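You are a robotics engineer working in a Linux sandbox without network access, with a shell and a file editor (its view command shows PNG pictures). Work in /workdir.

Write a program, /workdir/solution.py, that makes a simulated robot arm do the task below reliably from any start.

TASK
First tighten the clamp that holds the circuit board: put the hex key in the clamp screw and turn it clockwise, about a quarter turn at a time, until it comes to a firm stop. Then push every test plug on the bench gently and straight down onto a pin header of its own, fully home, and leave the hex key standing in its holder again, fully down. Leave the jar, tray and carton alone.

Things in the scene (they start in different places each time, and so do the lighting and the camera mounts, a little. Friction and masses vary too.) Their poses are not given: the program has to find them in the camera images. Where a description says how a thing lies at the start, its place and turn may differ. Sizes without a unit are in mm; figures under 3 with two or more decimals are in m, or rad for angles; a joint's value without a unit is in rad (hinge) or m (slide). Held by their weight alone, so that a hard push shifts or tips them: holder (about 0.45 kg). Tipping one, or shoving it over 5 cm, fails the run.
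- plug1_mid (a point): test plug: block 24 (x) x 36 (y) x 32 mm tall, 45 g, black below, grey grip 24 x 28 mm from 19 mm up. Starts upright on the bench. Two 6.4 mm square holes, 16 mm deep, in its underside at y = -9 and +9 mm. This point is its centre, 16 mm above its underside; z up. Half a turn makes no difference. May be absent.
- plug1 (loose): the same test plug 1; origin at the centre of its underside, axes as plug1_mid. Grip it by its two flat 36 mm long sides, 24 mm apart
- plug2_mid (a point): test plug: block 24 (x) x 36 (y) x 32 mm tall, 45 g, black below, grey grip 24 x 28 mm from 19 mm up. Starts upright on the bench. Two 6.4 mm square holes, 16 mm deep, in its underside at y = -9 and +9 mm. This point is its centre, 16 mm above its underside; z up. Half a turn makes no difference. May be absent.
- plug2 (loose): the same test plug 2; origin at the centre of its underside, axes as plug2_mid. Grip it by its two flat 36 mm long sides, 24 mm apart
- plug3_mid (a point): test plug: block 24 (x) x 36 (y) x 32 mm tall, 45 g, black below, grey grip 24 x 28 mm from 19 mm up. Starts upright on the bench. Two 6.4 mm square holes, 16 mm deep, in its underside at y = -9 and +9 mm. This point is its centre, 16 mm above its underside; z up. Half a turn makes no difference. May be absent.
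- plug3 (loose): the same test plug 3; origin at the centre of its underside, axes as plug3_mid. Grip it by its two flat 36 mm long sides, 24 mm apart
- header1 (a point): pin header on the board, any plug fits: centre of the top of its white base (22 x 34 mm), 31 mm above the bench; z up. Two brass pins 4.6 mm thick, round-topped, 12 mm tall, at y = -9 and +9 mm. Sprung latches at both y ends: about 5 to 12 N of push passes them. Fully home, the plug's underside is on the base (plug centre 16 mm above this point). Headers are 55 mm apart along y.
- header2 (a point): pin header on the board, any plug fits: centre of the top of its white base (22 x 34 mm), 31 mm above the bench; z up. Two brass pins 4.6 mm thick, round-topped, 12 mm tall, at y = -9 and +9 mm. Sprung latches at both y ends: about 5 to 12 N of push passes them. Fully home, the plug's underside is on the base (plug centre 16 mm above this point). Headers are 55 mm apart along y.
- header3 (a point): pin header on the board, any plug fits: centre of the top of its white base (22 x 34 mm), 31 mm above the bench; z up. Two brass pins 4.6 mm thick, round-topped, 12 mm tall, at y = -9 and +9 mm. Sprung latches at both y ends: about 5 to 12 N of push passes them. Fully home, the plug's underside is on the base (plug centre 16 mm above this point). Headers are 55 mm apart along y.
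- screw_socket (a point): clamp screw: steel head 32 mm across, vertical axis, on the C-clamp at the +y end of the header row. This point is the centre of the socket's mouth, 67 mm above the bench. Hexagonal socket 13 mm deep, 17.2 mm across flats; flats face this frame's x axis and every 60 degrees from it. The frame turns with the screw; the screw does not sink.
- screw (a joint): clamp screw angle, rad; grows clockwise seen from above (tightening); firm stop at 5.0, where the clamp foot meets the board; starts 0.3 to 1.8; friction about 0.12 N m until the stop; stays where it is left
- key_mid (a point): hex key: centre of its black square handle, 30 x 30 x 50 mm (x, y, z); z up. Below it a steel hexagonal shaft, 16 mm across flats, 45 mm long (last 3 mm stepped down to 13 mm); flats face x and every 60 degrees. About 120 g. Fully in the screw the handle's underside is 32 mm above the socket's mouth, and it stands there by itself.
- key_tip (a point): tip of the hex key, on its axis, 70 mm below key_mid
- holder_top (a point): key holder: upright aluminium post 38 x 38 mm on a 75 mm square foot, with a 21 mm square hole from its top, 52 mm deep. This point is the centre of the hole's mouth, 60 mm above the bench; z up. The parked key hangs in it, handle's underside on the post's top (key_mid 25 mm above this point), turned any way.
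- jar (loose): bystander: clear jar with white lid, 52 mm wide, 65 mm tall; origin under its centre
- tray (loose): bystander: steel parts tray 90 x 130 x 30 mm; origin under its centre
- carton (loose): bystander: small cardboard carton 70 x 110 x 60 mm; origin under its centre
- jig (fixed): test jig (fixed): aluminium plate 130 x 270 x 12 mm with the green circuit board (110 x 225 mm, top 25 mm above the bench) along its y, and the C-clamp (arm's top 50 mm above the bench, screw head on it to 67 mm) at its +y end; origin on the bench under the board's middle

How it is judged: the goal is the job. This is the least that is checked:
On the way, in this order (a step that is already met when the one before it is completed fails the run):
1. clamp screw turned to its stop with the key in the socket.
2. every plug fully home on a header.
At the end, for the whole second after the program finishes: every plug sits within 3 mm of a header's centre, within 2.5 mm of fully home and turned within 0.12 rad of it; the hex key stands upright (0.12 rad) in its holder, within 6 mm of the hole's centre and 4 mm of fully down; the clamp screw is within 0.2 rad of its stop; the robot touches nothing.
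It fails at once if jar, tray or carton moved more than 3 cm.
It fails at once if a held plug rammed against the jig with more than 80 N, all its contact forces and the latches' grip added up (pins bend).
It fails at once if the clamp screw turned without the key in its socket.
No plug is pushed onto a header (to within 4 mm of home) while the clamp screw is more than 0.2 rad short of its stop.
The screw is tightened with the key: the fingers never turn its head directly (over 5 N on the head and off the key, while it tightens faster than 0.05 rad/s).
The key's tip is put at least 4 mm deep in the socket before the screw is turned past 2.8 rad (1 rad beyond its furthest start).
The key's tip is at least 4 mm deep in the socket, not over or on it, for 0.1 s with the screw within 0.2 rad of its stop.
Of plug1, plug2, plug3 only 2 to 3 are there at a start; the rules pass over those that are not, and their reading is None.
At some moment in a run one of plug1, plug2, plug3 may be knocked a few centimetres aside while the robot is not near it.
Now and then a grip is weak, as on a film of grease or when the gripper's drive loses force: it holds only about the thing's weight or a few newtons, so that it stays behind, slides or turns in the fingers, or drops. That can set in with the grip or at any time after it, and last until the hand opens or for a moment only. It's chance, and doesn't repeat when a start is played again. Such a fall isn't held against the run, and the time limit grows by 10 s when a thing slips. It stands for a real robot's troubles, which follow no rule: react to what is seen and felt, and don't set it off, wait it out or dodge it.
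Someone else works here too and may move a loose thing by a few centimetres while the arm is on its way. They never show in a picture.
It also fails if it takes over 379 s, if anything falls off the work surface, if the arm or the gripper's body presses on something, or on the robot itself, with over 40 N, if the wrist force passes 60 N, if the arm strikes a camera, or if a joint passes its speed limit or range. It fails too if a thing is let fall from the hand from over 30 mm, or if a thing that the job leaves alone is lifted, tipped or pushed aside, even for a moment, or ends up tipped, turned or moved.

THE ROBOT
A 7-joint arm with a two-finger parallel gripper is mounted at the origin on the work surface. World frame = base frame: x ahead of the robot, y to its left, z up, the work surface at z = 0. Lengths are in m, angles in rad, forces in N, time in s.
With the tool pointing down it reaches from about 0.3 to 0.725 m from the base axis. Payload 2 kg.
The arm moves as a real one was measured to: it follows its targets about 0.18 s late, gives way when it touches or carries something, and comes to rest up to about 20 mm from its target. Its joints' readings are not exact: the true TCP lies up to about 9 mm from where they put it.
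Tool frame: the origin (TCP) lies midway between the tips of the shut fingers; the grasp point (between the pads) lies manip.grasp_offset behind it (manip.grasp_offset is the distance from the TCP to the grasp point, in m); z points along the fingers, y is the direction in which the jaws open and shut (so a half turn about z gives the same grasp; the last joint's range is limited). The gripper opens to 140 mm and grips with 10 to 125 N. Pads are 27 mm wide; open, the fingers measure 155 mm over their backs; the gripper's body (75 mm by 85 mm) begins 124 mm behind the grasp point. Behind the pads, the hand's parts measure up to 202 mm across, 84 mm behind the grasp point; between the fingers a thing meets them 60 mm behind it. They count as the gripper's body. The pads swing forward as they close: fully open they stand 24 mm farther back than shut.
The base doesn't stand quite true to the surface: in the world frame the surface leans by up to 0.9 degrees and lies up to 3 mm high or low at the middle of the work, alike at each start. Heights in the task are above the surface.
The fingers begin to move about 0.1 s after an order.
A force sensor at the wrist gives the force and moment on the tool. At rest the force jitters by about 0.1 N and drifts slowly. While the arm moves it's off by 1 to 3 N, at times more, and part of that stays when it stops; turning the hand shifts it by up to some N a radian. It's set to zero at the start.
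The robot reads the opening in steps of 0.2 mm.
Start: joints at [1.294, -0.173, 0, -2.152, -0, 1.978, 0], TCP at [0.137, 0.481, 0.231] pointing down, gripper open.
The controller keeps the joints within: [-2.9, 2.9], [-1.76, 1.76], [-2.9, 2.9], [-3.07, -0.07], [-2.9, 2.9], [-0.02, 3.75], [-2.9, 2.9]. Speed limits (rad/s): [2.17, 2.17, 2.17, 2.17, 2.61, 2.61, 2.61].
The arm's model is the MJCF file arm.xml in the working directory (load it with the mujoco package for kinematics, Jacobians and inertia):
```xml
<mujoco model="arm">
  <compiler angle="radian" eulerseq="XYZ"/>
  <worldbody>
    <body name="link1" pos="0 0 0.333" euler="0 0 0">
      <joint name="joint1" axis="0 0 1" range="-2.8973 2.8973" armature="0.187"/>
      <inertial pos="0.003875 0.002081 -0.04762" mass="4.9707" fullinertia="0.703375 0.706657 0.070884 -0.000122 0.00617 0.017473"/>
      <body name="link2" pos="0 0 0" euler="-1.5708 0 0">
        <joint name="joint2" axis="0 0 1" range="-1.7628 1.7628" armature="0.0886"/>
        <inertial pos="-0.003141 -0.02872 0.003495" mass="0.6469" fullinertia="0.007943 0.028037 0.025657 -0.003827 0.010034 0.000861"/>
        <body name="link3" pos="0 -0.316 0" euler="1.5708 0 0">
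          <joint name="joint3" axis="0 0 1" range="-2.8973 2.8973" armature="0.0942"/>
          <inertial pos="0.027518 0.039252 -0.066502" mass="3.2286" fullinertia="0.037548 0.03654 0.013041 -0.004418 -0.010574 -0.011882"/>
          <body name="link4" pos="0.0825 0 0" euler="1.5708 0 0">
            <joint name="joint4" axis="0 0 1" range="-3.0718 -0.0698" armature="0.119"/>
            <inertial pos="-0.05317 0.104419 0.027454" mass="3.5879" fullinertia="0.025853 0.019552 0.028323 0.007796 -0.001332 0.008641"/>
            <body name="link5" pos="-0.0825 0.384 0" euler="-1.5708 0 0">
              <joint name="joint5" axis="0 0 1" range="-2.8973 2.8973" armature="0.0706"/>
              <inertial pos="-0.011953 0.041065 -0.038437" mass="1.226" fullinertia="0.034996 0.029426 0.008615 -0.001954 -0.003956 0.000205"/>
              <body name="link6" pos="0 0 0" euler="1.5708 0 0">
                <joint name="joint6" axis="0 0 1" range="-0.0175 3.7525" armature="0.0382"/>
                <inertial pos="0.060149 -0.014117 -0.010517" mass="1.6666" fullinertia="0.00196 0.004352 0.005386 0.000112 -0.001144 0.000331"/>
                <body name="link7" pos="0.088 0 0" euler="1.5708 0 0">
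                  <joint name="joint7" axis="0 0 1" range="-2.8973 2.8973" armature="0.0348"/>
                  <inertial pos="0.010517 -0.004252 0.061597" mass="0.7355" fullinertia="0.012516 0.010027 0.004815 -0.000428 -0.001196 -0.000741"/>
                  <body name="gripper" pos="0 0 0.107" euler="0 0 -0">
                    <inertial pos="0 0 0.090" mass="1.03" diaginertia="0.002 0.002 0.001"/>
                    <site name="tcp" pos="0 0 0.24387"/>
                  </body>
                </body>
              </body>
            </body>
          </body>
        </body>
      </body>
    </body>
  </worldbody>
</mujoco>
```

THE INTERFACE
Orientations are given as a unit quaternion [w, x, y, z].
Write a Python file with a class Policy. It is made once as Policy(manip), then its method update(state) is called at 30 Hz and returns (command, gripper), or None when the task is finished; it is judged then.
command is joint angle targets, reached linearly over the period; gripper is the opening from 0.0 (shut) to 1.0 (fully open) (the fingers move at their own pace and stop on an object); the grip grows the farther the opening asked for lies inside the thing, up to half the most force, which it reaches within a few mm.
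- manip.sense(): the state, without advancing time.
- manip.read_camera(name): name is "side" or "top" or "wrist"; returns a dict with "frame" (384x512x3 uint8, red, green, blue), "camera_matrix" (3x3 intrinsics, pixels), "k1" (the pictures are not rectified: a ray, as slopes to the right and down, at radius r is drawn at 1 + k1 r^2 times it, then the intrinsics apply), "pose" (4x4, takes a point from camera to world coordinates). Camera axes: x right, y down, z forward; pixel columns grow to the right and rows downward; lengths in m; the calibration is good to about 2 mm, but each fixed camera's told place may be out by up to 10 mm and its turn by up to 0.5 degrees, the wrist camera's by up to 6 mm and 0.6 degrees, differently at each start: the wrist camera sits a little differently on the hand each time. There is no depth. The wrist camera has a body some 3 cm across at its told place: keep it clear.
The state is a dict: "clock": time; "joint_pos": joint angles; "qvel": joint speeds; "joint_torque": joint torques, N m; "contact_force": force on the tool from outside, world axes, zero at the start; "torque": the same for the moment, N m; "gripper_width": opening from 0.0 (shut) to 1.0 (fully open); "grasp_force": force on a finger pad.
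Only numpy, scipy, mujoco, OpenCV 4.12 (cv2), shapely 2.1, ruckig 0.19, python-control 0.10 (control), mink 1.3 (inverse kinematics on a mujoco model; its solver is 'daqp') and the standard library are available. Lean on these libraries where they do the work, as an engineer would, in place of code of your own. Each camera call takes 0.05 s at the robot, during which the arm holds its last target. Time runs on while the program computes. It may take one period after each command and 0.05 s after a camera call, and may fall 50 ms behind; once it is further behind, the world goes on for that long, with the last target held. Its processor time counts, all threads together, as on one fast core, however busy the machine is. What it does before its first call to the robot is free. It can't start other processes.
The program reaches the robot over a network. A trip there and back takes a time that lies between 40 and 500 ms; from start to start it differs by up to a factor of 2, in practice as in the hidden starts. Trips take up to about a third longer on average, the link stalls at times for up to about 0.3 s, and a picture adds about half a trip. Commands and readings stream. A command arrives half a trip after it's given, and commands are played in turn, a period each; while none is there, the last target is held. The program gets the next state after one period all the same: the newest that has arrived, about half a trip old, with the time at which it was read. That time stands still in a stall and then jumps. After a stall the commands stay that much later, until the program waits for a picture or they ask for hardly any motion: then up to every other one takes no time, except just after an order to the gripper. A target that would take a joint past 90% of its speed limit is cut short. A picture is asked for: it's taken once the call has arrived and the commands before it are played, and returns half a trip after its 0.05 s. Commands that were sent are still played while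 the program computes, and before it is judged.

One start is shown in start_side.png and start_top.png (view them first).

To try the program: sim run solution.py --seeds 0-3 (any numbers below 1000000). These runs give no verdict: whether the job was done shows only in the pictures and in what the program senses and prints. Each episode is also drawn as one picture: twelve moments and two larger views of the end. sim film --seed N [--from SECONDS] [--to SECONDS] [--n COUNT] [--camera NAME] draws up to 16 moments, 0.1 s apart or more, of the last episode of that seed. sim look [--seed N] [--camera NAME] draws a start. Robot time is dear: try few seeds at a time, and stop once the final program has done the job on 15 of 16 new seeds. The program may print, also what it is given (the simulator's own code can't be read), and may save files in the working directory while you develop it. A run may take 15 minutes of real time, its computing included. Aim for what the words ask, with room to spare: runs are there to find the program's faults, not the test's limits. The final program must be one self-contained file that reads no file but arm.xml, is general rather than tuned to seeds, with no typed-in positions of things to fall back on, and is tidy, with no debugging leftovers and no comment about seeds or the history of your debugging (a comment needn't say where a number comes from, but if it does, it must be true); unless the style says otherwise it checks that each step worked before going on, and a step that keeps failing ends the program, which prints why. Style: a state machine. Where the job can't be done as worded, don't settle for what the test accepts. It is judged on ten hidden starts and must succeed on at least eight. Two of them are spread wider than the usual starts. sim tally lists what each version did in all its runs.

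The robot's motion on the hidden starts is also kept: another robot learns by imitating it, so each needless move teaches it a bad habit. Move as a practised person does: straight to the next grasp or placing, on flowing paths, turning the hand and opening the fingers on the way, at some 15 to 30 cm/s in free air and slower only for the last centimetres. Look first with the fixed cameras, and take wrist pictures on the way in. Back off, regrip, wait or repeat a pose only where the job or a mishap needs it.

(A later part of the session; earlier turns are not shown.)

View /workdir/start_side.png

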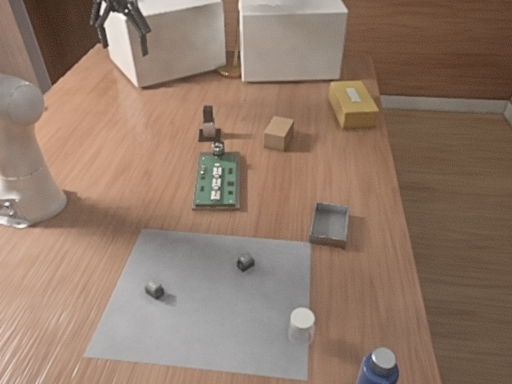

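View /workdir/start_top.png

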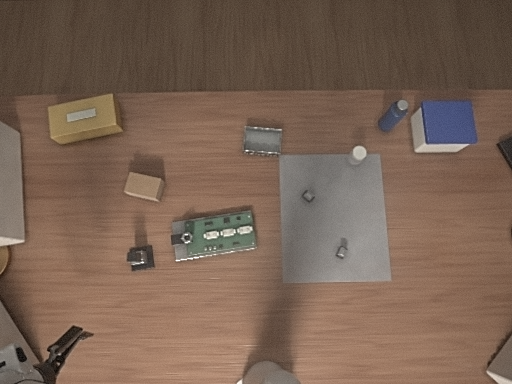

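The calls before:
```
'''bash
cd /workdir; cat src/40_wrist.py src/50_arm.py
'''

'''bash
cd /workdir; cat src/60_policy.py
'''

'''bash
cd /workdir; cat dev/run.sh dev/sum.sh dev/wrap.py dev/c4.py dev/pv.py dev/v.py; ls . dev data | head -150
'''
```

```text
# ---------------------------------------------------------------- the wrist camera

def block(width, length, bottom, top, y=0.0):
    return MM * np.array(rectangle(width, length, bottom, 0, y) + rectangle(width, length, top, 0, y))


KEY_HULLS = [block(33, 33, 44, 96), block(20, 20, -1, 45)]
PLUG_HULL = block(27, 39, 0, 33)
JIG_HULL = block(130, 275, 0, 30, 20)


def upright(x):
    return frame(x[:3], x[3])


def header_pose(jig, index):
    return jig @ frame((0, HEADER_Y[index] * MM, 0.031))


def see_jig(view, guess, radius, bare):
    """Poses of the jig and of the screw's socket, or None. bare: the headers that carry no plug."""
    parts = [BOARD, CHIP_TOPS, *(HEADER_BASES[i] for i in bare)]
    turns = np.arange(-4, 5) * 0.015 if radius > 10 else [0]
    poses = [frame((*guess[:2, 3], 0), heading(guess) + turn) for turn in turns]
    _, index, shift = view.search([(parts, [pose] * len(parts)) for pose in poses], radius)[0]
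    origin = view.locate(view.project(apply(poses[0], (0, 0, 0.025))) + shift, 0.025)

    def place(x):
        jig = frame(x[:3], x[3], (x[4], x[5], 0))
        return [jig @ frame(SOCKET_AT, x[6])] + [jig] * len(parts)

    prior = [*origin[:2], 0, heading(poses[index]), 0, 0, 0]
    sigma = [0.01, 0.01, 0.0003, 0.05, 0.003, 0.003, 1]
    rough = view.fit(parts, lambda x: place(x)[1:], prior, sigma, reaches=(6, 4, 3)).x
    turns = np.arange(8) * np.pi / 24
    rough[6] = turns[view.search([([SCREW_HEAD], place([*rough[:6], turn])[:1]) for turn in turns], 2)[0][1]]
    fit = view.fit([SCREW_HEAD] + parts, place, prior, sigma, rough, (3, 2, 1.5))
    note("jig", view, [SCREW_HEAD] + parts, place, fit) #DBG
    socket, jig = place(fit.x)[:2]
    return (jig, socket) if fit.support[1] > 0.35 and fit.support[1:].mean() > 0.3 else None


def see_holder(view, guess, with_key):
    """Poses of the holder and of the key parked in it (or the holder's again), or None."""
    top = HANDLE_TOP if with_key else HOLDER_TOP
    _, pose = match(view, lambda _: HOLDER_FOOT, (*guess[:2, 3], 0), np.arange(18) * np.pi / 36, 80, 0.008)
    prior = [*pose[:3, 3], heading(pose), 0, 0, 0]
    start = list(prior)
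    if with_key:
        _, key = match(view, lambda _: top, pose[:3, 3] + (0, 0, KEY_PARKED), QUARTER_TURN, 4, 0.095)
        prior[6] = heading(key)
        start[4:] = *(key[:2, 3] - pose[:2, 3]), prior[6]

    def place(x):
        shifted = np.add(x[:3], (x[4], x[5], KEY_PARKED * with_key))
        return [upright(x), frame(shifted, x[6] if with_key else x[3])]

    fit = view.fit([HOLDER_FOOT, top], place, prior, [0.01, 0.01, 0.0003, 0.1, 0.001, 0.001, 0.2], start)
    note("holder", view, [HOLDER_FOOT, top], place, fit) #DBG
    return place(fit.x) if fit.support[0] > 0.4 and fit.support[1] > 0.45 else None


def has_plug_colours(view, pose):
    """A grey top, with a darker ledge at one end at least."""
    spots = MM * np.array([[(x, y, z) for x in (-8, -4, 0, 4, 8)] for y, z in ((0, 32), (16.5, 19), (-16.5, 19))])
    top, *ledges = view.sample(view.project(apply(pose, spots))).mean(1)
    return top[0] < 1.3 * top[2] and min(ledge.sum() for ledge in ledges) < 0.85 * top.sum()


def see_plug(view, guess):
    """Pose of a plug standing on the bench, as near the guess as there is one; or None."""
    def edges_at(pose):
        return plug_edges(view, pose, 3)

    for radius, floor in ((45, 0.44), (140, 0.38)):
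        _, pose = match(view, edges_at, (*guess[:2, 3], 0), HALF_TURN, radius, 0.025)
        score, pose = match(view, edges_at, pose[:3, 3], HALF_TURN, 8, 0.025)
        parts = [plug_edges(view, pose)]
        fit = view.fit(parts, lambda x: [upright(x)], [*pose[:3, 3], heading(pose)], [0.01, 0.01, 0.0002, 0.2])
        note(f"plug {score:.2f} {has_plug_colours(view, upright(fit.x))}", view, parts, lambda x: [upright(x)], fit) #DBG
        if score > floor and fit.support[0] > 0.45 and has_plug_colours(view, upright(fit.x)):
            return upright(fit.x)
    return None


def see_held(view, hand, held, models, tips=(0,), slides=np.arange(-0.027, 0.028, 0.003)):
    """Pose in the hand of the thing held, and how well each model (a list of parts) matches it; or None.

    Only if it isn't about where it was is it taken to have slid or tipped between the pads."""
    def place(x):
        return hand @ frame(x[:3], 0, (0, x[3], 0)) @ held

    def best(guesses, radius):
        options = list(itertools.product(range(len(models)), guesses))
        found = view.search([(models[m], [place(x)] * len(models[m])) for m, x in options], radius)
        scores = [max(score for score, index, _ in found if options[index][0] == m) for m in range(len(models))]
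        score, index, shift = found[0]
        return score, scores, np.add(options[index][1], (shift[1] * 0.0006, 0, 0, 0))

    score, scores, guess = best([(0, 0, 0, 0)], 4)
    sigma = [0.002, 0.0004, 0.0003, 0.005]
    if score < 0.45:
        moved = best([(0, 0, z, tip) for z in slides for tip in tips], 16)
        print("    moved?", round(score, 2), round(moved[0], 2), moved[2].round(4)) #DBG
        if moved[0] > score + 0.15:
            score, scores, guess = moved
            sigma = [0.002, 0.0004, 0.002, 0.03 if len(tips) > 1 else 0.005]
    parts = models[np.argmax(scores)]
    fit = view.fit(parts, lambda x: [place(x)] * len(parts), guess, sigma, reaches=(3, 2, 1.5))
    note(f"held {np.round(scores, 2)}", view, parts, lambda x: [place(x)] * len(parts), fit) #DBG
    return (np.linalg.inv(hand) @ place(fit.x), scores) if score > 0.25 else None


# ---------------------------------------------------------------- the arm

FLIP = np.diag([1.0, -1, -1, 1])        # the hand's frame is the tool's, turned over so that z points up

# Calibrated on this robot with wrist pictures and touches of the bench. All places are in the bench's frame.
JOINT_OFFSETS = np.array([0, 4.6, 4.8, 3.4, 21.9, -14.7, -12.3]) * 1e-3         # true angle less the reading
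BENCH = frame((0.5, 0, 0.0001), lean=(-0.0021, 0.01295, 0)) @ frame((-0.5, 0, 0))      # in the base's frame
BASE = np.linalg.inv(BENCH)

# The servo's response, as it shows in this arm's joint and torque readings.
JOINT_STIFFNESS, FLANGE_STIFFNESS = np.diag([40, 30, 50, 25, 35, 25, 10]), np.diag([400, 400, 400, 15, 15, 15])
JOINT_DAMPING, FLANGE_DAMPING = np.diag([3.5, 5.8, 5, 4.8, 3, 2, 1]), np.diag([37, 37, 37, 2, 2, 2])
FRICTION = np.array([0.795, 0.683, 0, 0.731, 0.88, 0.734, 0.327])
REACH_FRICTION = np.array([0, 0.672, 0, 0, 0, 0, 0])        # more per metre of reach
TORQUE_BIAS = np.array([0.172, 0.27, 0, 0.035, 0, -0.058, -0.088])
SAG = 2.68                              # N at the hand that the servo leaves unsupported
STRAY_GRAVITY = (0.132, 0.038, 0)       # m/s^2 that it leaves unsupported all over the arm
IDLE_JOINT = 2                          # not needed for these poses: left where friction holds it


class Pace(NamedTuple):
    speed: float
    turn_rate: float
    rise_time: float


FREE, NEAR, CREEP = Pace(0.28, 1.3, 0.4), Pace(0.14, 1.2, 0.3), Pace(0.03, 0.5, 0.2)


class Leg:
    """A straight, jerk-limited change of (x, y, z, yaw). Legs that overlap in time add up to a curve."""

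    def __init__(self, change, pace):
        self.change, self.time = change, 0.0
        rate = 1 / max(np.linalg.norm(change[:3]) / pace.speed, abs(change[3]) / pace.turn_rate, 0.02)
        request, self.profile = ruckig.InputParameter(1), ruckig.Trajectory(1)
        request.target_position, request.max_velocity = [1.0], [rate]
        request.max_acceleration, request.max_jerk = [1.5 * rate / pace.rise_time], [5 * rate / pace.rise_time ** 2]
        ruckig.Ruckig(1).calculate(request, self.profile)

    @property
    def time_left(self):
        return self.profile.duration - self.time

    def step(self):
        """Advance one period; the change still to come, and the velocity."""
        self.time = min(self.time + DT, self.profile.duration)
        (done,), (rate,), _ = self.profile.at_time(self.time)
        return self.change * (1 - done), self.change * rate


class Arm:
    """Turns a path of the hand, and a push, into joint targets."""

    def __init__(self):
        self.model = mujoco.MjModel.from_xml_path("arm.xml")
        self.model.opt.gravity[:] = STRAY_GRAVITY
        self.scratch = mujoco.MjData(self.model)
        self.configuration = mink.Configuration(self.model)
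        self.task = mink.FrameTask("tcp", "site", position_cost=1.0, orientation_cost=0.3)
        self.frozen = mink.DofFreezingTask(self.model, [IDLE_JOINT])
        self.legs, self.goal, self.path = [], np.zeros(4), np.zeros(4)
        self.velocity, self.sliding, self.resting, self.gap = np.zeros((4, 7))
        self.load = 0.0         # weight carried, N
        self.push = 0.0         # downward force asked for, N

    def tool(self, joints):
        self.scratch.qpos[:] = joints
        mujoco.mj_kinematics(self.model, self.scratch)
        pose = frame(self.scratch.site_xpos[0])
        pose[:3, :3] = self.scratch.site_xmat[0].reshape(3, 3)
        return pose

    def hand(self, readings):
        return BASE @ self.tool(readings + JOINT_OFFSETS) @ FLIP

    def skeleton(self, readings):
        """The shoulder, the joints beyond it and the fingertips."""
        self.tool(readings + JOINT_OFFSETS)
        return apply(BASE, np.vstack([self.scratch.xpos[2:], self.scratch.site_xpos]))

    def anchor(self, readings):
        """Stop, and take up the path from where the arm really is."""
        hand = self.hand(readings)
        self.halt([*hand[:3, 3], self.path[3] + wrap(heading(hand) - self.path[3])])
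        self.configuration.update(readings + JOINT_OFFSETS)
        self.gap = readings - self.solve(readings)

    def halt(self, where=None):
        self.legs = []
        self.goal = self.path = np.array(self.path if where is None else where)

    def move(self, position, yaw, pace):
        """Add a leg from the last goal to this one."""
        goal = np.array([*position, yaw])
        self.legs.append(Leg(goal - self.goal, pace))
        self.goal = goal

    @property
    def time_left(self):
        return max((leg.time_left for leg in self.legs), default=0.0)

    def command(self, readings):
        steps = [leg.step() for leg in self.legs]
        self.legs = [leg for leg in self.legs if leg.time_left > 0]
        self.path = self.goal - sum(left for left, _ in steps)
        rate = sum((rate for _, rate in steps), np.zeros(4))
        closing = np.sign(self.gap) * np.minimum(abs(self.gap), 0.02 * DT + 0.1 * abs(self.gap).max()) * bool(steps)
        self.gap = self.gap - closing
        joints = self.solve(readings) + self.gap
        target = joints + self.lead(joints, np.array([*rate[:3], 0, 0, rate[3]]), -closing / DT)
        return np.clip(target, *self.model.jnt_range.T)

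    def solve(self, readings):
        """The joint readings at which the hand is on its path."""
        joints = self.configuration.q
        joints[IDLE_JOINT] = np.clip(readings[IDLE_JOINT], -0.012, 0.012) + JOINT_OFFSETS[IDLE_JOINT]
        self.configuration.update(joints)
        self.task.set_target(mink.SE3.from_matrix(BENCH @ frame(self.path[:3], self.path[3]) @ FLIP))
        for _ in range(2):
            change = mink.solve_ik(self.configuration, [self.task], 1.0, "daqp", 1e-6, constraints=[self.frozen])
            self.configuration.integrate_inplace(change, 1.0)
        return self.configuration.q - JOINT_OFFSETS

    def lead(self, joints, twist, drift):
        """The offset at which the servo's springs supply friction, damping, inertia, sag and push."""
        model, data = self.model, self.scratch
        data.qpos[:] = joints + JOINT_OFFSETS
        mujoco.mj_forward(model, data)
        tip, flange = np.zeros((6, 7)), np.zeros((6, 7))
        mujoco.mj_jacSite(model, data, tip[:3], tip[3:], 0)
        mujoco.mj_jacBody(model, data, flange[:3], flange[3:], model.body("gripper").id)
        twist = (twist.reshape(2, 3) @ BENCH[:3, :3].T).ravel()
        velocity = np.insert(np.linalg.solve(np.delete(tip, IDLE_JOINT, 1), twist), IDLE_JOINT, 0)
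        inertia = np.zeros(7)
        mujoco.mj_mulM(model, data, inertia, np.clip((velocity - self.velocity) / DT, -4, 4))
        self.velocity, velocity = velocity, velocity + drift

        moving = abs(velocity) > 3e-4
        self.resting = np.where(moving, 0, self.resting + DT)
        wanted = np.where(moving, np.sign(velocity), self.sliding * (self.resting < 0.3))
        self.sliding += np.clip(wanted - self.sliding, -0.6, 0.6)

        torque = (self.sliding * (FRICTION + REACH_FRICTION * abs(tip[2])) + TORQUE_BIAS + data.qfrc_bias
                  + inertia + (JOINT_DAMPING + flange.T @ FLANGE_DAMPING @ flange) @ velocity
                  + tip[2] * (SAG + self.load - self.push))
        return np.linalg.solve(JOINT_STIFFNESS + flange.T @ FLANGE_STIFFNESS @ flange, torque)
```

```text
# ---------------------------------------------------------------- the job

class Grip(NamedTuple):
    width: float        # of the thing between the pads
    height: float       # of the fingertips above the thing's lowest point
    opening: float      # on the way in and out
    weight: float


KEY, PLUG = Grip(0.030, 0.053, 0.058, 1.2), Grip(0.024, 0.008, 0.046, 0.45)

SOCKET_DEPTH = 0.013
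SCREW_STOP, SCREW_START = 5.0, (0.3, 1.8)       # rad, clockwise from the jig's x
STOP_TORQUE = 0.09      # N m above the running torque
WIND_UP = 0.08          # rad by which the key gives under the running torque
PLUG_PUSH = 18.0        # N
BUMP = 7.0              # N that ends a descent
MAX_TRIES = 6
TURN, FEEL, SEAT = Pace(0.05, 1.1, 0.3), Pace(0.05, 0.2, 0.15), Pace(0.02, 0.5, 0.15)

TIPS = np.arange(-3, 4) * 0.08                  # rad by which a thing may have tipped between the pads
PUSHED_UP = np.arange(0.006, 0.05, 0.002)       # or m by which it may have been pushed up between them

# Shifts (hand frame) for successive tries at a hole, should the pictures be a little off.
NUDGES = MM * np.array([(0, 0, 0), (-0.6, 0, 0), (0.6, 0, 0), (0, 0, 0), (0, 0.7, 0), (0, -0.7, 0), (-0.6, 0, 0)])


class State(Enum):
    SURVEY = auto()
    FETCH_KEY = auto()
    CARRY_KEY = auto()
    INSERT_KEY = auto()
    TURN_SCREW = auto()
    REGRIP_KEY = auto()
    WITHDRAW_KEY = auto()
    PARK_KEY = auto()
    FETCH_PLUG = auto()
    PUSH_PLUG = auto()
    REGRIP_PLUG = auto()
    PUT_PLUG_BACK = auto()
    CHECK_BENCH = auto()
    DONE = auto()


class GiveUp(Exception):
    """A step keeps failing."""


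class Lost(Exception):
    """The fingers have closed on nothing."""


class Policy:
    def __init__(self, manip):
        self.manip, self.arm = manip, Arm()
        self.opening = MAX_OPENING
        self.sensed = None
        self.told_mount = self.mount = None                 # the wrist camera in the tool frame
        self.jig = self.socket = self.holder = None
        self.plugs = []                                     # rough poses of the plugs still on the bench
        self.placed = 0
        self.grip = self.held = None                        # what is in the hand, and its pose there
        self.flats, self.flats_sure = 0.0, False            # turn of the key's flats from the hand's x
        self.turned, self.tight = 0.0, False
        self.stops = []                                     # turns of the hand at which the stop may come
        self.running_torque, self.stroke_start = 0.15, 0.0
        self.tries = collections.Counter()
        self.stage = State.SURVEY
        self.steps = self.survey()

    def update(self, state):
        self.sensed = state
        while self.stage is not State.DONE:
            try:
                next(self.steps)
                return self.arm.command(self.sensed["joint_pos"]), self.opening / MAX_OPENING
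            except StopIteration as finished:
                self.enter(finished.value)
            except Lost:
                self.steps = self.recover()
            except GiveUp as reason:
                print(f"Giving up in {self.stage.name}: {reason}")
                self.stage = State.DONE
        return None

    def enter(self, stage):
        print(f"{self.sensed['clock']:.1f} {stage.name}") #DBG
        self.stage = stage
        if stage is not State.DONE:
            self.steps = getattr(self, stage.name.lower())()

    def retry(self, reason, stage=None):
        """Count a failure of this step, and name the state to go on with."""
        key = self.stage, self.placed
        self.tries[key] += 1
        if self.tries[key] > MAX_TRIES:
            raise GiveUp(reason)
        print(f"{self.stage.name}: {reason}")
        return stage or self.stage

    # ------------------------------------------------------------ senses

    @property
    def hand(self):
        return self.arm.hand(self.sensed["joint_pos"])

    @property
    def width(self):
        return self.sensed["gripper_width"] * MAX_OPENING

    @property
    def yaw(self):
        return self.arm.goal[3]

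    def fixed_views(self):
        shots = [self.manip.read_camera(name) for name in ("top", "side")]
        return [View(shot, BASE @ shot["pose"]) for shot in shots]

    def look(self):
        """A wrist picture and the hand's pose in it. All commands have been played by then."""
        shot = self.manip.read_camera("wrist")
        self.sensed = self.manip.sense()
        self.check_grip()
        told = shot["pose"] @ np.linalg.inv(self.told_mount)
        tool = self.hand @ FLIP @ np.linalg.inv(self.arm.tool(self.sensed["joint_pos"])) @ told
        print("    err", ((self.hand[:3, 3] - self.arm.goal[:3]) * 1e3).round(1), (self.hand[:2, 2] * 1e3).round(), self.sensed["contact_force"].round(1), round(self.width * 1e3, 1), round(self.sensed["grasp_force"])) #DBG
        return View(shot, tool @ self.mount), tool @ FLIP

    def hide_hand(self, view, hand):
        """Mask the fingers and what they hold."""
        for hull in finger_hulls(self.width):
            view.hide(apply(hand @ FLIP, hull))
        for hull in {KEY: KEY_HULLS, PLUG: [PLUG_HULL], None: []}[self.grip]:
            view.hide(apply(hand @ self.held, hull))

    def refresh_jig(self, view, radius):
        for index in range(self.placed):
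            view.hide(apply(header_pose(self.jig, index), PLUG_HULL))
        seen = see_jig(view, self.jig, radius, range(self.placed, 3))
        if seen:
            self.jig, self.socket = seen
        return bool(seen)

    def refresh_plugs(self, top, side):
        free = clear_bench(self.jig) & ~covered(self.holder, 0.14, 0.14)
        self.plugs = find_plugs(top, side, free & ~behind_arm(top, self.arm.skeleton(self.sensed["joint_pos"])))
        print("plugs", [(p[:2, 3].round(3), round(heading(p), 2)) for p in self.plugs]) #DBG

    def refresh_held(self, view, hand, models, **options):
        """Update the pose of the thing in the hand; each model's score, or None if it isn't made out."""
        seen = see_held(view, hand, self.held, models, **options)
        self.held, scores = seen or (self.held, None)
        self.hide_hand(view, hand)
        return scores

    def check_grip(self):
        if self.grip and self.width < self.grip.width - 0.008:
            raise Lost

    # ------------------------------------------------------------ motions

    def wait(self, seconds):
        for _ in range(round(seconds / DT)):
            self.check_grip()
            yield

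    def go(self, position, yaw, pace, overlap=0.0):
        """Move the hand; return when `overlap` seconds are left, for the next move to blend in."""
        self.arm.move(position, yaw, pace)
        while self.arm.time_left > overlap:
            yield from self.wait(DT)

    def rise(self, top, clear, pace=NEAR):
        """Head straight up for one height of the hand, and return on passing another."""
        self.arm.move((*self.arm.goal[:2], top), self.yaw, pace)
        while self.arm.path[2] < clear and self.arm.legs:
            yield from self.wait(DT)

    def descend(self, position, yaw, pace, limit=BUMP):
        """Like go, but stops and returns False if the hand is pushed up."""
        self.arm.move(position, yaw, pace)
        forces = collections.deque([0.0] * 3, 3)
        while self.arm.legs:
            forces.append(self.sensed["contact_force"][2] + self.arm.load)
            if min(forces) > limit:
                self.arm.anchor(self.sensed["joint_pos"])
                return False
            yield from self.wait(DT)
        return True

    def press(self, force, seconds):
        for self.arm.push in np.linspace(self.arm.push, force, round(seconds / DT) + 1)[1:]:
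            yield from self.wait(DT)

    def over(self, target, height, yaw, shift=(0, 0, 0)):
        """Where the hand goes to have the held thing's origin this high above the target."""
        offset = np.subtract(shift, self.held[:3, 3] if self.grip else 0)
        return apply(frame(target[:3, 3] + (0, 0, height), yaw), offset)

    def turn_to(self, angle, period, position, then=None):
        """The yaw, among those equivalent to this angle, that takes the least turning within the wrist's range."""
        options = angle + period * np.arange(-12, 13)
        options = options[abs(np.arctan2(position[1], position[0]) - options) < 2.7]
        return min(options, key=lambda yaw: abs(yaw - self.yaw) + (0 if then is None else 1.01 * abs(yaw - then)))

    def close(self, grip, held):
        """Close the fingers; True if they hold the thing squarely and firmly."""
        self.opening = grip.width - 0.012
        for _ in range(round(1.5 / DT)):
            yield
            if self.width < grip.width + 0.003 and self.sensed["grasp_force"] > 12:
                self.grip, self.held, self.arm.load = grip, held, grip.weight
                return True
            if self.width < self.opening + 0.002:
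                break
        self.opening = grip.opening
        yield from self.wait(0.3)
        return False

    def release(self):
        self.opening = self.grip.opening
        self.grip = self.held = None
        self.arm.load = self.arm.push = 0.0
        yield from self.wait(0.3)

    # ------------------------------------------------------------ states

    def survey(self):
        """Find everything with the fixed cameras, and calibrate the wrist camera."""
        top, side = self.fixed_views()
        shot = self.manip.read_camera("wrist")
        self.sensed = self.manip.sense()
        self.arm.anchor(self.sensed["joint_pos"])
        self.told_mount = np.linalg.inv(self.arm.tool(self.sensed["joint_pos"])) @ shot["pose"]
        self.mount = calibrate_mount(shot, self.told_mount)
        self.jig = find_board(top)
        self.holder = None if self.jig is None else find_holder(top, self.jig)
        if self.mount is None or self.holder is None:
            yield from self.wait(0.3)
            return self.retry("the finger pads, the board or the key holder can't be made out")
        self.refresh_plugs(top, side)
        return State.FETCH_KEY

    def fetch_key(self):
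        self.opening = KEY.opening
        at_screw = heading(self.jig) + np.pi / 2
        yaw = self.turn_to(at_screw, 2 * np.pi, self.holder[:3, 3])
        yield from self.go(self.over(self.holder, 0.145, yaw, (0.015, 0, 0)), yaw, FREE)
        view, hand = self.look()
        self.hide_hand(view, hand)
        seen = see_holder(view, self.holder, with_key=True)
        if not seen:
            self.relocate_holder()
            return self.retry("the key isn't seen in its holder")
        self.holder, key = seen
        yaw = self.turn_to(heading(key), np.pi / 2, key[:3, 3])
        yield from self.go(self.over(key, 0.105, yaw), yaw, NEAR, overlap=0.2)
        landed = yield from self.descend(self.over(key, KEY.height, yaw), yaw, NEAR)
        if not (landed and (yield from self.close(KEY, frame((0, 0, -KEY.height))))):
            yield from self.rise(0.145, 0.12)
            return self.retry("the fingers didn't get a firm grip on the key")
        self.held = frame((0, 0, KEY_PARKED - self.hand[2, 3]))
        yield from self.rise(KEY.height + 0.105, KEY.height + 0.072)
        return State.WITHDRAW_KEY if self.tight else State.CARRY_KEY

    def relocate_holder(self):
        found = find_holder(self.fixed_views()[0], self.jig)
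        self.holder = self.holder if found is None else found

    def carry_key(self):
        """Stop just short of the screw, where both the socket and the key's shaft show."""
        yaw = self.turn_to(heading(self.jig) + np.pi / 2, 2 * np.pi, self.jig[:3, 3])
        yield from self.go(self.over(self.jig @ frame(SOCKET_AT), 0.033, yaw, (0.027, 0, 0)), yaw, FREE)
        view, hand = self.look()
        scores = self.refresh_held(view, hand, HELD_KEY, tips=TIPS)
        if not (self.refresh_jig(view, 40) and scores):
            return self.retry("the screw or the key in the hand can't be made out")
        self.flats, self.flats_sure = np.pi / 6 * np.argmax(scores), np.ptp(scores) > 0.08
        return State.INSERT_KEY

    def insert_key(self):
        tried = self.tries[self.stage, self.placed]
        flats = self.flats + np.pi / 6 * (tried in ((3, 6) if self.flats_sure else (1, 3, 6)))
        yaw = self.turn_to(heading(self.socket) - flats, np.pi / 3, self.socket[:3, 3])
        self.arm.anchor(self.sensed["joint_pos"])
        if tried:
            yield from self.go((*self.arm.goal[:2], self.over(self.socket, 0.004, yaw)[2]), self.yaw, CREEP, 0.1)
        yield from self.go(self.over(self.socket, 0.006, yaw), yaw, NEAR)
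        view, hand = self.look()
        self.hide_hand(view, hand)
        self.refresh_jig(view, 3)
        self.arm.anchor(self.sensed["joint_pos"])
        yield from self.go(self.over(self.socket, 0.002, yaw, NUDGES[tried]), yaw, SEAT, overlap=0.15)
        yield from self.descend(self.over(self.socket, -SOCKET_DEPTH - 0.001, yaw, NUDGES[tried]), yaw, SEAT, 5)
        view, hand = self.look()
        self.refresh_held(view, hand, [[HELD_HANDLE]], slides=PUSHED_UP)
        depth = self.socket[2, 3] - (hand @ self.held)[2, 3]
        print("    depth", round(depth * 1e3, 1), ((hand @ self.held)[:2, 3] - self.socket[:2, 3]).round(4) * 1e3) #DBG
        self.arm.anchor(self.sensed["joint_pos"])
        if depth < 0.008:
            return self.retry(f"the key went only {depth / MM:.1f} mm into the socket")
        self.stroke_start = yaw
        if self.turned == 0:
            angles = (heading(self.jig) - heading(self.socket)) % (np.pi / 3) + np.pi / 3 * np.arange(2, -2, -1)
            self.stops = [SCREW_STOP - a for a in angles if SCREW_START[0] - 0.08 < a < SCREW_START[1] + 0.08]
        return State.TURN_SCREW

    def turn_screw(self):
        """One quarter turn: brisk where the stop can't be, slow enough to feel it in time where it can."""
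        start, place, stroke = self.yaw, self.arm.goal[:3], np.pi / 2 + WIND_UP
        marks = [stop + margin - self.turned for stop in self.stops for margin in (0, 0.5)][:-1] or [0]
        legs = [(min(mark, stroke), pace) for mark, pace in zip(marks + [stroke], itertools.cycle((TURN, FEEL)))]
        legs = [(angle, pace) for angle, pace in legs if angle > 0]
        torques, widest = [], 0.0
        for _ in range(round(15 / DT)):
            if legs and self.arm.time_left < 0.15:
                angle, pace = legs.pop(0)
                self.arm.move(place, start - angle, pace)
            yield from self.wait(DT)
            torques.append(self.sensed["torque"][2])
            widest = max(widest, self.width)
            if len(torques) > 15 and np.median(torques[-3:]) > self.running_torque + STOP_TORQUE:
                return (yield from self.ease_off(start))
            if not legs and not self.arm.legs and (pace is TURN or abs(wrap(heading(self.hand) - self.yaw)) < 0.02):
                break
        running = np.median(torques[len(torques) // 2:])
        print("    torque", running.round(3), np.max(torques).round(3), round(widest * 1e3, 1)) #DBG
        yield from self.go(place, self.yaw + WIND_UP, TURN, overlap=0.1)
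        if widest > KEY.width + 0.007:
            self.stops = []
            yield from self.release()
            return self.retry("the key turned in the fingers", State.REGRIP_KEY)
        if self.turned == 0:
            if running < 0.04:
                yield from self.rise(place[2] + 0.04, place[2] + 0.02)
                return self.retry("the key turns without driving the screw", State.CARRY_KEY)
            self.running_torque = running
        self.turned += np.pi / 2
        if self.turned > 3 * np.pi:
            raise GiveUp("the screw doesn't come to a stop")
        return State.REGRIP_KEY

    def ease_off(self, start):
        """The key has met something firm: take the torque off, and see if the head stands as at its stop."""
        self.arm.halt()
        yaw = self.yaw + wrap(heading(self.hand) - self.yaw) + 2 * WIND_UP
        print("    stop", round(self.turned + start - yaw + 2 * WIND_UP, 2), np.round(self.stops, 2)) #DBG
        self.turned += start - yaw
        yield from self.go(self.arm.goal[:3], yaw, TURN)
        view, hand = self.look()
        self.hide_hand(view, hand)
        seen = see_jig(view, self.jig, 3, range(3))
        short = wrap(SCREW_STOP + heading(seen[1]) - heading(seen[0]), np.pi / 3) if seen else 0
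        print("    short", round(short, 3)) #DBG
        if abs(short) > 0.1 or self.turned < SCREW_STOP - SCREW_START[1] - 0.3:
            return self.retry("the key stuck before the screw's stop", State.REGRIP_KEY)
        self.tight = True
        return State.WITHDRAW_KEY

    def regrip_key(self):
        """Take a fresh grip on the key where it stands in the socket, up to a quarter turn farther back."""
        if self.grip:
            square = self.yaw
            yield from self.release()
        else:
            view, hand = self.look()
            self.hide_hand(view, hand)
            score, key = match(view, lambda _: HANDLE_TOP, self.socket[:3, 3] - (0, 0, SOCKET_DEPTH),
                               np.arange(30) * np.pi / 60, 10, 0.095)
            print("    standing", score) #DBG
            square = heading(key)
        yaw = self.stroke_start + wrap(square - self.stroke_start, np.pi / 2)
        place = self.over(self.socket, KEY.height - SOCKET_DEPTH, yaw)
        yield from self.go((*place[:2], self.arm.goal[2]), yaw, NEAR, overlap=0.15)
        yield from self.go(place, yaw, NEAR)
        if not (yield from self.close(KEY, frame((0, 0, -KEY.height)))):
            return self.retry("the fingers didn't get a firm grip on the key")
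        self.held = frame((0, 0, self.socket[2, 3] - SOCKET_DEPTH - self.hand[2, 3]))
        return State.WITHDRAW_KEY if self.tight else State.TURN_SCREW

    def withdraw_key(self):
        yield from self.rise(KEY.height + 0.1, KEY.height + 0.074)
        return State.PARK_KEY

    def park_key(self):
        yaw = self.yaw
        yield from self.go(self.over(self.holder, 0.095, yaw, (0.022, 0, 0)), yaw, FREE)
        view, hand = self.look()
        self.refresh_held(view, hand, HELD_KEY, tips=TIPS)
        seen = see_holder(view, self.holder, with_key=False)
        if not seen:
            self.relocate_holder()
            return self.retry("the holder isn't seen")
        self.holder, post = seen
        self.arm.anchor(self.sensed["joint_pos"])
        yield from self.go(self.over(post, 0.066, yaw), yaw, NEAR, overlap=0.1)
        if (yield from self.descend(self.over(post, 0.050, yaw), yaw, CREEP, 4)):
            yield from self.descend(self.over(post, KEY_PARKED - 0.002, yaw), yaw, Pace(0.05, 1, 0.3), 4)
        view, hand = self.look()
        self.refresh_held(view, hand, [[HELD_HANDLE]], slides=PUSHED_UP)
        proud = (hand @ self.held)[2, 3] - KEY_PARKED
        print("    proud", round(proud * 1e3, 1)) #DBG
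        self.arm.anchor(self.sensed["joint_pos"])
        if proud > 0.01:
            yield from self.rise(hand[2, 3] - proud + 0.08, hand[2, 3] - proud + 0.055)
            return self.retry(f"the key stands {proud / MM:.0f} mm proud of the holder")
        yield from self.release()
        yield from self.rise(0.135, 0.113)
        return State.FETCH_PLUG

    def fetch_plug(self):
        if not self.plugs or self.placed == 3:
            return State.CHECK_BENCH
        self.opening = PLUG.opening
        guess, at_header = self.plugs[0], heading(self.jig) - np.pi / 2
        yaw = self.turn_to(heading(guess) + np.pi / 2, np.pi, guess[:3, 3], then=at_header)
        yield from self.go(self.over(guess, 0.085, yaw, (0.015, 0, 0)), yaw, FREE)
        view, hand = self.look()
        self.hide_hand(view, hand)
        view.hide(apply(self.jig, JIG_HULL))
        plug = see_plug(view, guess)
        if plug is None:
            self.plugs.pop(0)
            return self.retry("no plug where one was expected")
        nearest = np.argmin([np.linalg.norm(known[:2, 3] - plug[:2, 3]) for known in self.plugs])
        self.plugs.pop(nearest)
        self.plugs.insert(0, plug)
        yaw = self.turn_to(heading(plug) + np.pi / 2, np.pi, plug[:3, 3], then=at_header)
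        self.arm.anchor(self.sensed["joint_pos"])
        yield from self.go(self.over(plug, 0.04, yaw), yaw, NEAR, overlap=0.15)
        landed = yield from self.descend(self.over(plug, PLUG.height, yaw), yaw, NEAR)
        if not (landed and (yield from self.close(PLUG, np.eye(4)))):
            yield from self.rise(0.085, 0.05)
            return self.retry("the fingers didn't get a firm grip on the plug")
        self.held = frame((apply(np.linalg.inv(self.hand), plug[:3, 3])[0], 0, -self.hand[2, 3]), np.pi / 2)
        yield from self.rise(PLUG.height + 0.075, PLUG.height + 0.04)
        return State.PUSH_PLUG

    def push_plug(self):
        yaw = self.turn_to(heading(self.jig) - np.pi / 2, 2 * np.pi, self.jig[:3, 3])
        yield from self.go(self.over(header_pose(self.jig, self.placed), 0.042, yaw), yaw, FREE)
        view, hand = self.look()
        seen = self.refresh_held(view, hand, [[plug_edges(view, hand @ self.held, 1.5)]], tips=TIPS)
        if not seen or abs(self.held[0, 2]) > 0.07 or abs(self.held[0, 3]) > 0.006 or self.held[2, 3] < -0.02:
            return self.retry("the plug sits badly in the fingers", State.PUT_PLUG_BACK)
        self.refresh_jig(view, 5)
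        header, nudge = header_pose(self.jig, self.placed), NUDGES[self.tries[self.stage, self.placed]]
        yaw += wrap(heading(header) - np.pi / 2 - yaw)
        self.arm.anchor(self.sensed["joint_pos"])
        yield from self.go(self.over(header, 0.024, yaw, nudge), yaw, Pace(0.06, 1, 0.25), overlap=0.2)
        return (yield from self.seat_plug(self.over(header, 0, yaw, nudge), yaw))

    def seat_plug(self, home, yaw):
        """Push the held plug past the latches; it is home if the hand stops, firmly, at the right height."""
        yield from self.go(home, yaw, SEAT, overlap=0.3)
        yield from self.press(PLUG_PUSH, 1.0)
        yield from self.wait(0.2)
        view, hand = self.look()
        force, proud = self.sensed["contact_force"][2], hand[2, 3] - home[2]
        before = self.held[2, 3]
        self.refresh_held(view, hand, [[plug_edges(view, hand @ self.held, 1.5)]], slides=PUSHED_UP)
        slid = self.held[2, 3] - before
        print("    home", round(proud * 1e3, 1), round(slid * 1e3, 1), round(force, 1)) #DBG
        self.arm.anchor(self.sensed["joint_pos"])
        yield from self.press(0, 0.15)
        if proud > 0.002 and self.stage is State.PUSH_PLUG:
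            yield from self.rise(home[2] + 0.042, home[2] + 0.03)
            return self.retry(f"the plug stopped {proud / MM:.1f} mm short of home")
        yield from self.release()
        if abs(proud) > 0.002 or slid > 0.003 or force < 0.7 * PLUG_PUSH:
            return self.retry("the plug slid in the fingers", State.REGRIP_PLUG)
        self.placed += 1
        self.plugs.pop(0)
        yield from self.rise(0.09, 0.066)
        return State.FETCH_PLUG

    def regrip_plug(self):
        """Take a fresh grip on a plug that stands on its header, and push again."""
        header, yaw = header_pose(self.jig, self.placed), self.yaw
        yield from self.go(self.over(header, 0.02, yaw), yaw, NEAR)
        view, hand = self.look()
        heights = np.arange(0, 0.024, 0.002)
        poses = [header @ frame((0, 0, z)) for z in heights]
        score, index, _ = view.search([([plug_edges(view, pose, 1.5)], [pose]) for pose in poses], 1)[0]
        print("    on header", score, heights[index]) #DBG
        yield from self.go(self.over(header, heights[index] + PLUG.height, yaw), yaw, NEAR)
        if not (yield from self.close(PLUG, frame((0, 0, -PLUG.height), np.pi / 2))):
            return self.retry("the fingers didn't get a firm grip on the plug")
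        return (yield from self.seat_plug(self.over(header, 0, yaw), yaw))

    def put_plug_back(self):
        """Stand the plug where it was taken from, to grip it afresh."""
        place, yaw = self.plugs[0], self.yaw
        yaw = self.turn_to(heading(place) + np.pi / 2, np.pi, place[:3, 3])
        yield from self.go(self.over(place, 0.07, yaw), yaw, FREE, overlap=0.2)
        yield from self.go(self.over(place, 0.025, yaw), yaw, NEAR, overlap=0.1)
        yield from self.descend((*self.arm.goal[:2], PLUG.height - 0.003), yaw, CREEP, 3)
        yield from self.release()
        yield from self.rise(0.085, 0.05)
        return State.FETCH_PLUG

    def check_bench(self):
        yield from self.go(self.arm.goal[:3], self.yaw, NEAR)
        if self.placed < 3:
            self.refresh_plugs(*self.fixed_views())
            if self.plugs or self.placed < 2:
                return self.retry("a plug is left on the bench", State.FETCH_PLUG)
        return State.DONE

    def recover(self):
        """The thing has slipped out of the hand: go back to where it was taken."""
        grip = self.grip
        self.arm.halt()
        yield from self.release()
        if grip is PLUG:
            yield from self.rise(0.09, 0.07)
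            return self.retry("the plug slipped out", State.FETCH_PLUG)
        if self.stage in (State.FETCH_KEY, State.CARRY_KEY):
            yield from self.rise(0.145, 0.12)
            return self.retry("the key slipped out", State.FETCH_KEY)
        return self.retry("the key slipped out", State.REGRIP_KEY)
```

```text
#!/bin/bash
# usage: run.sh policyfile seeds
cd /workdir; cat src/[0-5]*.py $1 dev/wrap.py > dev/cur.py; sim run dev/cur.py --seeds $2 > o.txt
python - <<'P'
import re,os
t=open('o.txt').read()
for blk in re.split(r'(?m)^(?=seed \d+: )',t):
    a=re.match(r'seed (\d+): ',blk); k=re.search(r'ID (\d+)',blk)
    if a and k: os.rename(f'data/r_{k[1]}.pkl',f'data/run{a[1]}.pkl'); open(f'data/run{a[1]}.txt','w').write(blk)
P
cat o.txt
grep -E "^seed [0-9]+: |upsets|^ +[A-Z_]+: |Giving|Traceback|Error|depth|short|proud|home|plug [0-9]|moved\?|held \[.* .*\] \[|plugs|standing|on header" o.txt | sed 's/peaks (forces.*limit)://; s/np.float64//g; s/array//g' | cut -c1-220

import pickle as _pk
NOTES=[]
def note(name,view,parts,place,fit):
    px,_=view.draw(parts,place(fit.x)); NOTES.append((len(_REC['pics'])-1,name,px,view.visible(px)))
    print('   ',len(_REC['pics'])-1,name,(fit.x*1e3).round(1).tolist(),fit.support.round(2).tolist())
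_REC={'pics':[],'log':[],'notes':NOTES}
class _M:
    def __init__(s,m): s.m=m; s.grasp_offset=m.grasp_offset; s.sense=m.sense
    def read_camera(s,n):
        d=s.m.read_camera(n); _REC['pics'].append(dict(d,name=n,st=s.m.sense())); return d
_P=Policy
class Policy(_P):
    def __init__(s,m): super().__init__(_M(m))
    def update(s,st):
        try: r=super().update(st)
        except Exception:
            import traceback; print(traceback.format_exc()); r=None
        if r is None or st['clock']>370:
            k=int(abs(_REC['pics'][0]['pose'][0,3])*1e7); print('ID',k); _pk.dump(_REC,open(f'data/r_{k}.pkl','wb')); return None
        _REC['log'].append(dict(st,cmd=r[0],g=r[1],path=s.arm.path.copy(),push=s.arm.push,stage=str(getattr(s,'stage','')))); return r
from dev.v import *
ims=[]
for s in range(24):
    d=pickle.load(open(f'data/st{s:02d}.pkl','rb')); top,side=(View(d[c],BASE@d[c]['pose']) for c in('top','side'))
    t=time.time(); J=find_board(top); H=find_holder(top,J); free=clear_bench(J)&~covered(H,.14,.14)&~find_tray(top,J)
    print(s,end=' '); P=find_plugs(top,side,free)
    im=(plan(top,.016)*np.where(free,1,.6)[...,None]).astype(np.uint8)
    for p in P:
        c=(int((p[1,3]+.62)/CELL),int((p[0,3]-.15)/CELL)); cv2.circle(im,c,16,(255,255,0),1)
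    ims.append(cv2.resize(im,None,fx=.6,fy=.6,interpolation=cv2.INTER_AREA))
print(time.time()-t); sheet(ims,4)
import sys,pickle,cv2,numpy as np
# pv.py seed first last [overlay] : crops round the fingers
R=pickle.load(open(f'data/run{sys.argv[1]}.pkl','rb')); ids=eval(sys.argv[2]); ov=len(sys.argv)<4 or sys.argv[3]!='0'; h=int(sys.argv[4]) if len(sys.argv)>4 else 65
ims=[]; k=490/(2*h)
for i in ids:
    if i>=len(R['pics']): continue
    lo=np.array([282-h,205-h]); A=np.array([[k,0,-k*lo[0]],[0,k,-k*lo[1]]]); im=cv2.warpAffine(R['pics'][i]['frame'],A,(490,490),flags=cv2.INTER_CUBIC)
    for j,n,px,vis in R['notes']:
        if j==i and ov:
            for p,o in zip(px,vis):
                if o: cv2.circle(im,tuple(np.int32((p-lo)*k*8)),7,(255,255,0),-1,cv2.LINE_AA,3)
    cv2.putText(im,f"{i} t={R['pics'][i]['st']['clock']:.1f}",(5,20),0,.7,(0,0,255),2); ims.append(im)
n=min(4,len(ims)); ims+=[ims[0]*0]*(-len(ims)%n)
cv2.imwrite('v.png',np.vstack([np.hstack(ims[i:i+n]) for i in range(0,len(ims),n)])[...,::-1])
import sys; sys.path.insert(0,'.')
import functools, numpy as np, cv2, pickle, glob, time
from typing import NamedTuple
from dev.base import fk
np.set_printoptions(precision=2,suppress=True,linewidth=170)
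MM=1e-3; FAINT_EDGE=7.; EDGE_NOISE=.4
exec(open('src/10_fit.py').read())
def show(v,parts,poses,k=4,half=None,ctr=None):
    px,n=v.draw(parts,poses); vis=v.visible(px)
    c=(px.min(0)+px.max(0))/2 if ctr is None else np.array(ctr); h=np.array(half if half is not None else (px.max(0)-px.min(0))/2+10).astype(int)
    lo=np.round(c).astype(int)-h
    A=np.array([[k,0,-k*lo[0]],[0,k,-k*lo[1]]],float)
    im=cv2.warpAffine(v.image.astype(np.uint8),A,tuple(int(a) for a in 2*h*k),flags=cv2.INTER_CUBIC)
    for p,o in zip(px,vis): cv2.circle(im,tuple(np.int32((p-lo)*k*8)),8,(255,255,0) if o else (255,0,0),-1,cv2.LINE_AA,3)
    return im
def sheet(ims,n,f='v.png'):
    ims=list(ims)+[ims[0]*0]*(-len(ims)%n)
    cv2.imwrite(f,np.vstack([np.hstack(ims[i:i+n]) for i in range(0,len(ims),n)])[...,::-1])
MAX_OPENING=.14
exec(open('src/20_models.py').read())
def wviews(pics):
    w=[p for p in pics if p['name']=='wrist']; X=np.linalg.inv(fk(w[0]['st']['joint_pos']))@w[0]['pose']; Y=calibrate_mount(w[0],X); out=[]
    for p in w:
        q=p['st']['joint_pos']; T=ARM.hand(q)@FLIP@np.linalg.inv(fk(q))@p['pose']@np.linalg.inv(X); v=View(p,T@Y); v.tool=T; v.hand=T@FLIP; v.tag=p.get('tag'); v.st=p['st']
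        for h in finger_hulls(p['st']['gripper_width']*.14): v.hide(apply(T,h))
        out.append(v)
    return out
NOTES=[]
def note(name,view,parts,place,fit): NOTES.append((name,view,parts,place,fit))
exec(open('src/30_survey.py').read()); exec(open('src/40_wrist.py').read())
FLIP=np.diag([1.,-1,-1,1])
def load(s):
    R=pickle.load(open(f'data/run{s}.pkl','rb')); vs=wviews(R['pics']); ids=[i for i,p in enumerate(R['pics']) if p['name']=='wrist']; return R,dict(zip(ids,vs))

import mink,mujoco,ruckig
DT=1/30
exec(open('src/50_arm.py').read()); ARM=Arm()
.:
arm.xml
data
dev
m_side.png
m_top.png
o.txt
pics
src
start_side.png
start_top.png
v.png
v0.png
v1.png

data:
p1_0.pkl
p1_1.pkl
run10.pkl
run10.txt
run11.pkl
run11.txt
run12.pkl
run12.txt
run2.pkl
run2.txt
run22.pkl
run22.txt
run3.pkl
run3.txt
run4.pkl
run4.txt
run5.pkl
run5.txt
run6.pkl
run6.txt
run7.pkl
run7.txt
run8.pkl
run8.txt
run9.pkl
run9.txt
st00.pkl
st01.pkl
st02.pkl
st03.pkl
st04.pkl
st05.pkl
st06.pkl
st07.pkl
st08.pkl
st09.pkl
st10.pkl
st11.pkl
st12.pkl
st13.pkl
st14.pkl
st15.pkl
st16.pkl
st17.pkl
st18.pkl
st19.pkl
st20.pkl
st21.pkl
st22.pkl
st23.pkl

dev:
a1.py
a2.py
a3.py
a4.py
a5.py
a6.py
ba.py
base.py
c1.py
c2.py
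c3.py
c4.py
c5.py
c6.py
c7.py
c8.py
c9.py
cur.py
p0.py
p1.py
p1_.py
pl.py
pv.py
run.sh
sum.sh
t1.py
t2.py
u.py
v.py
wrap.py
```

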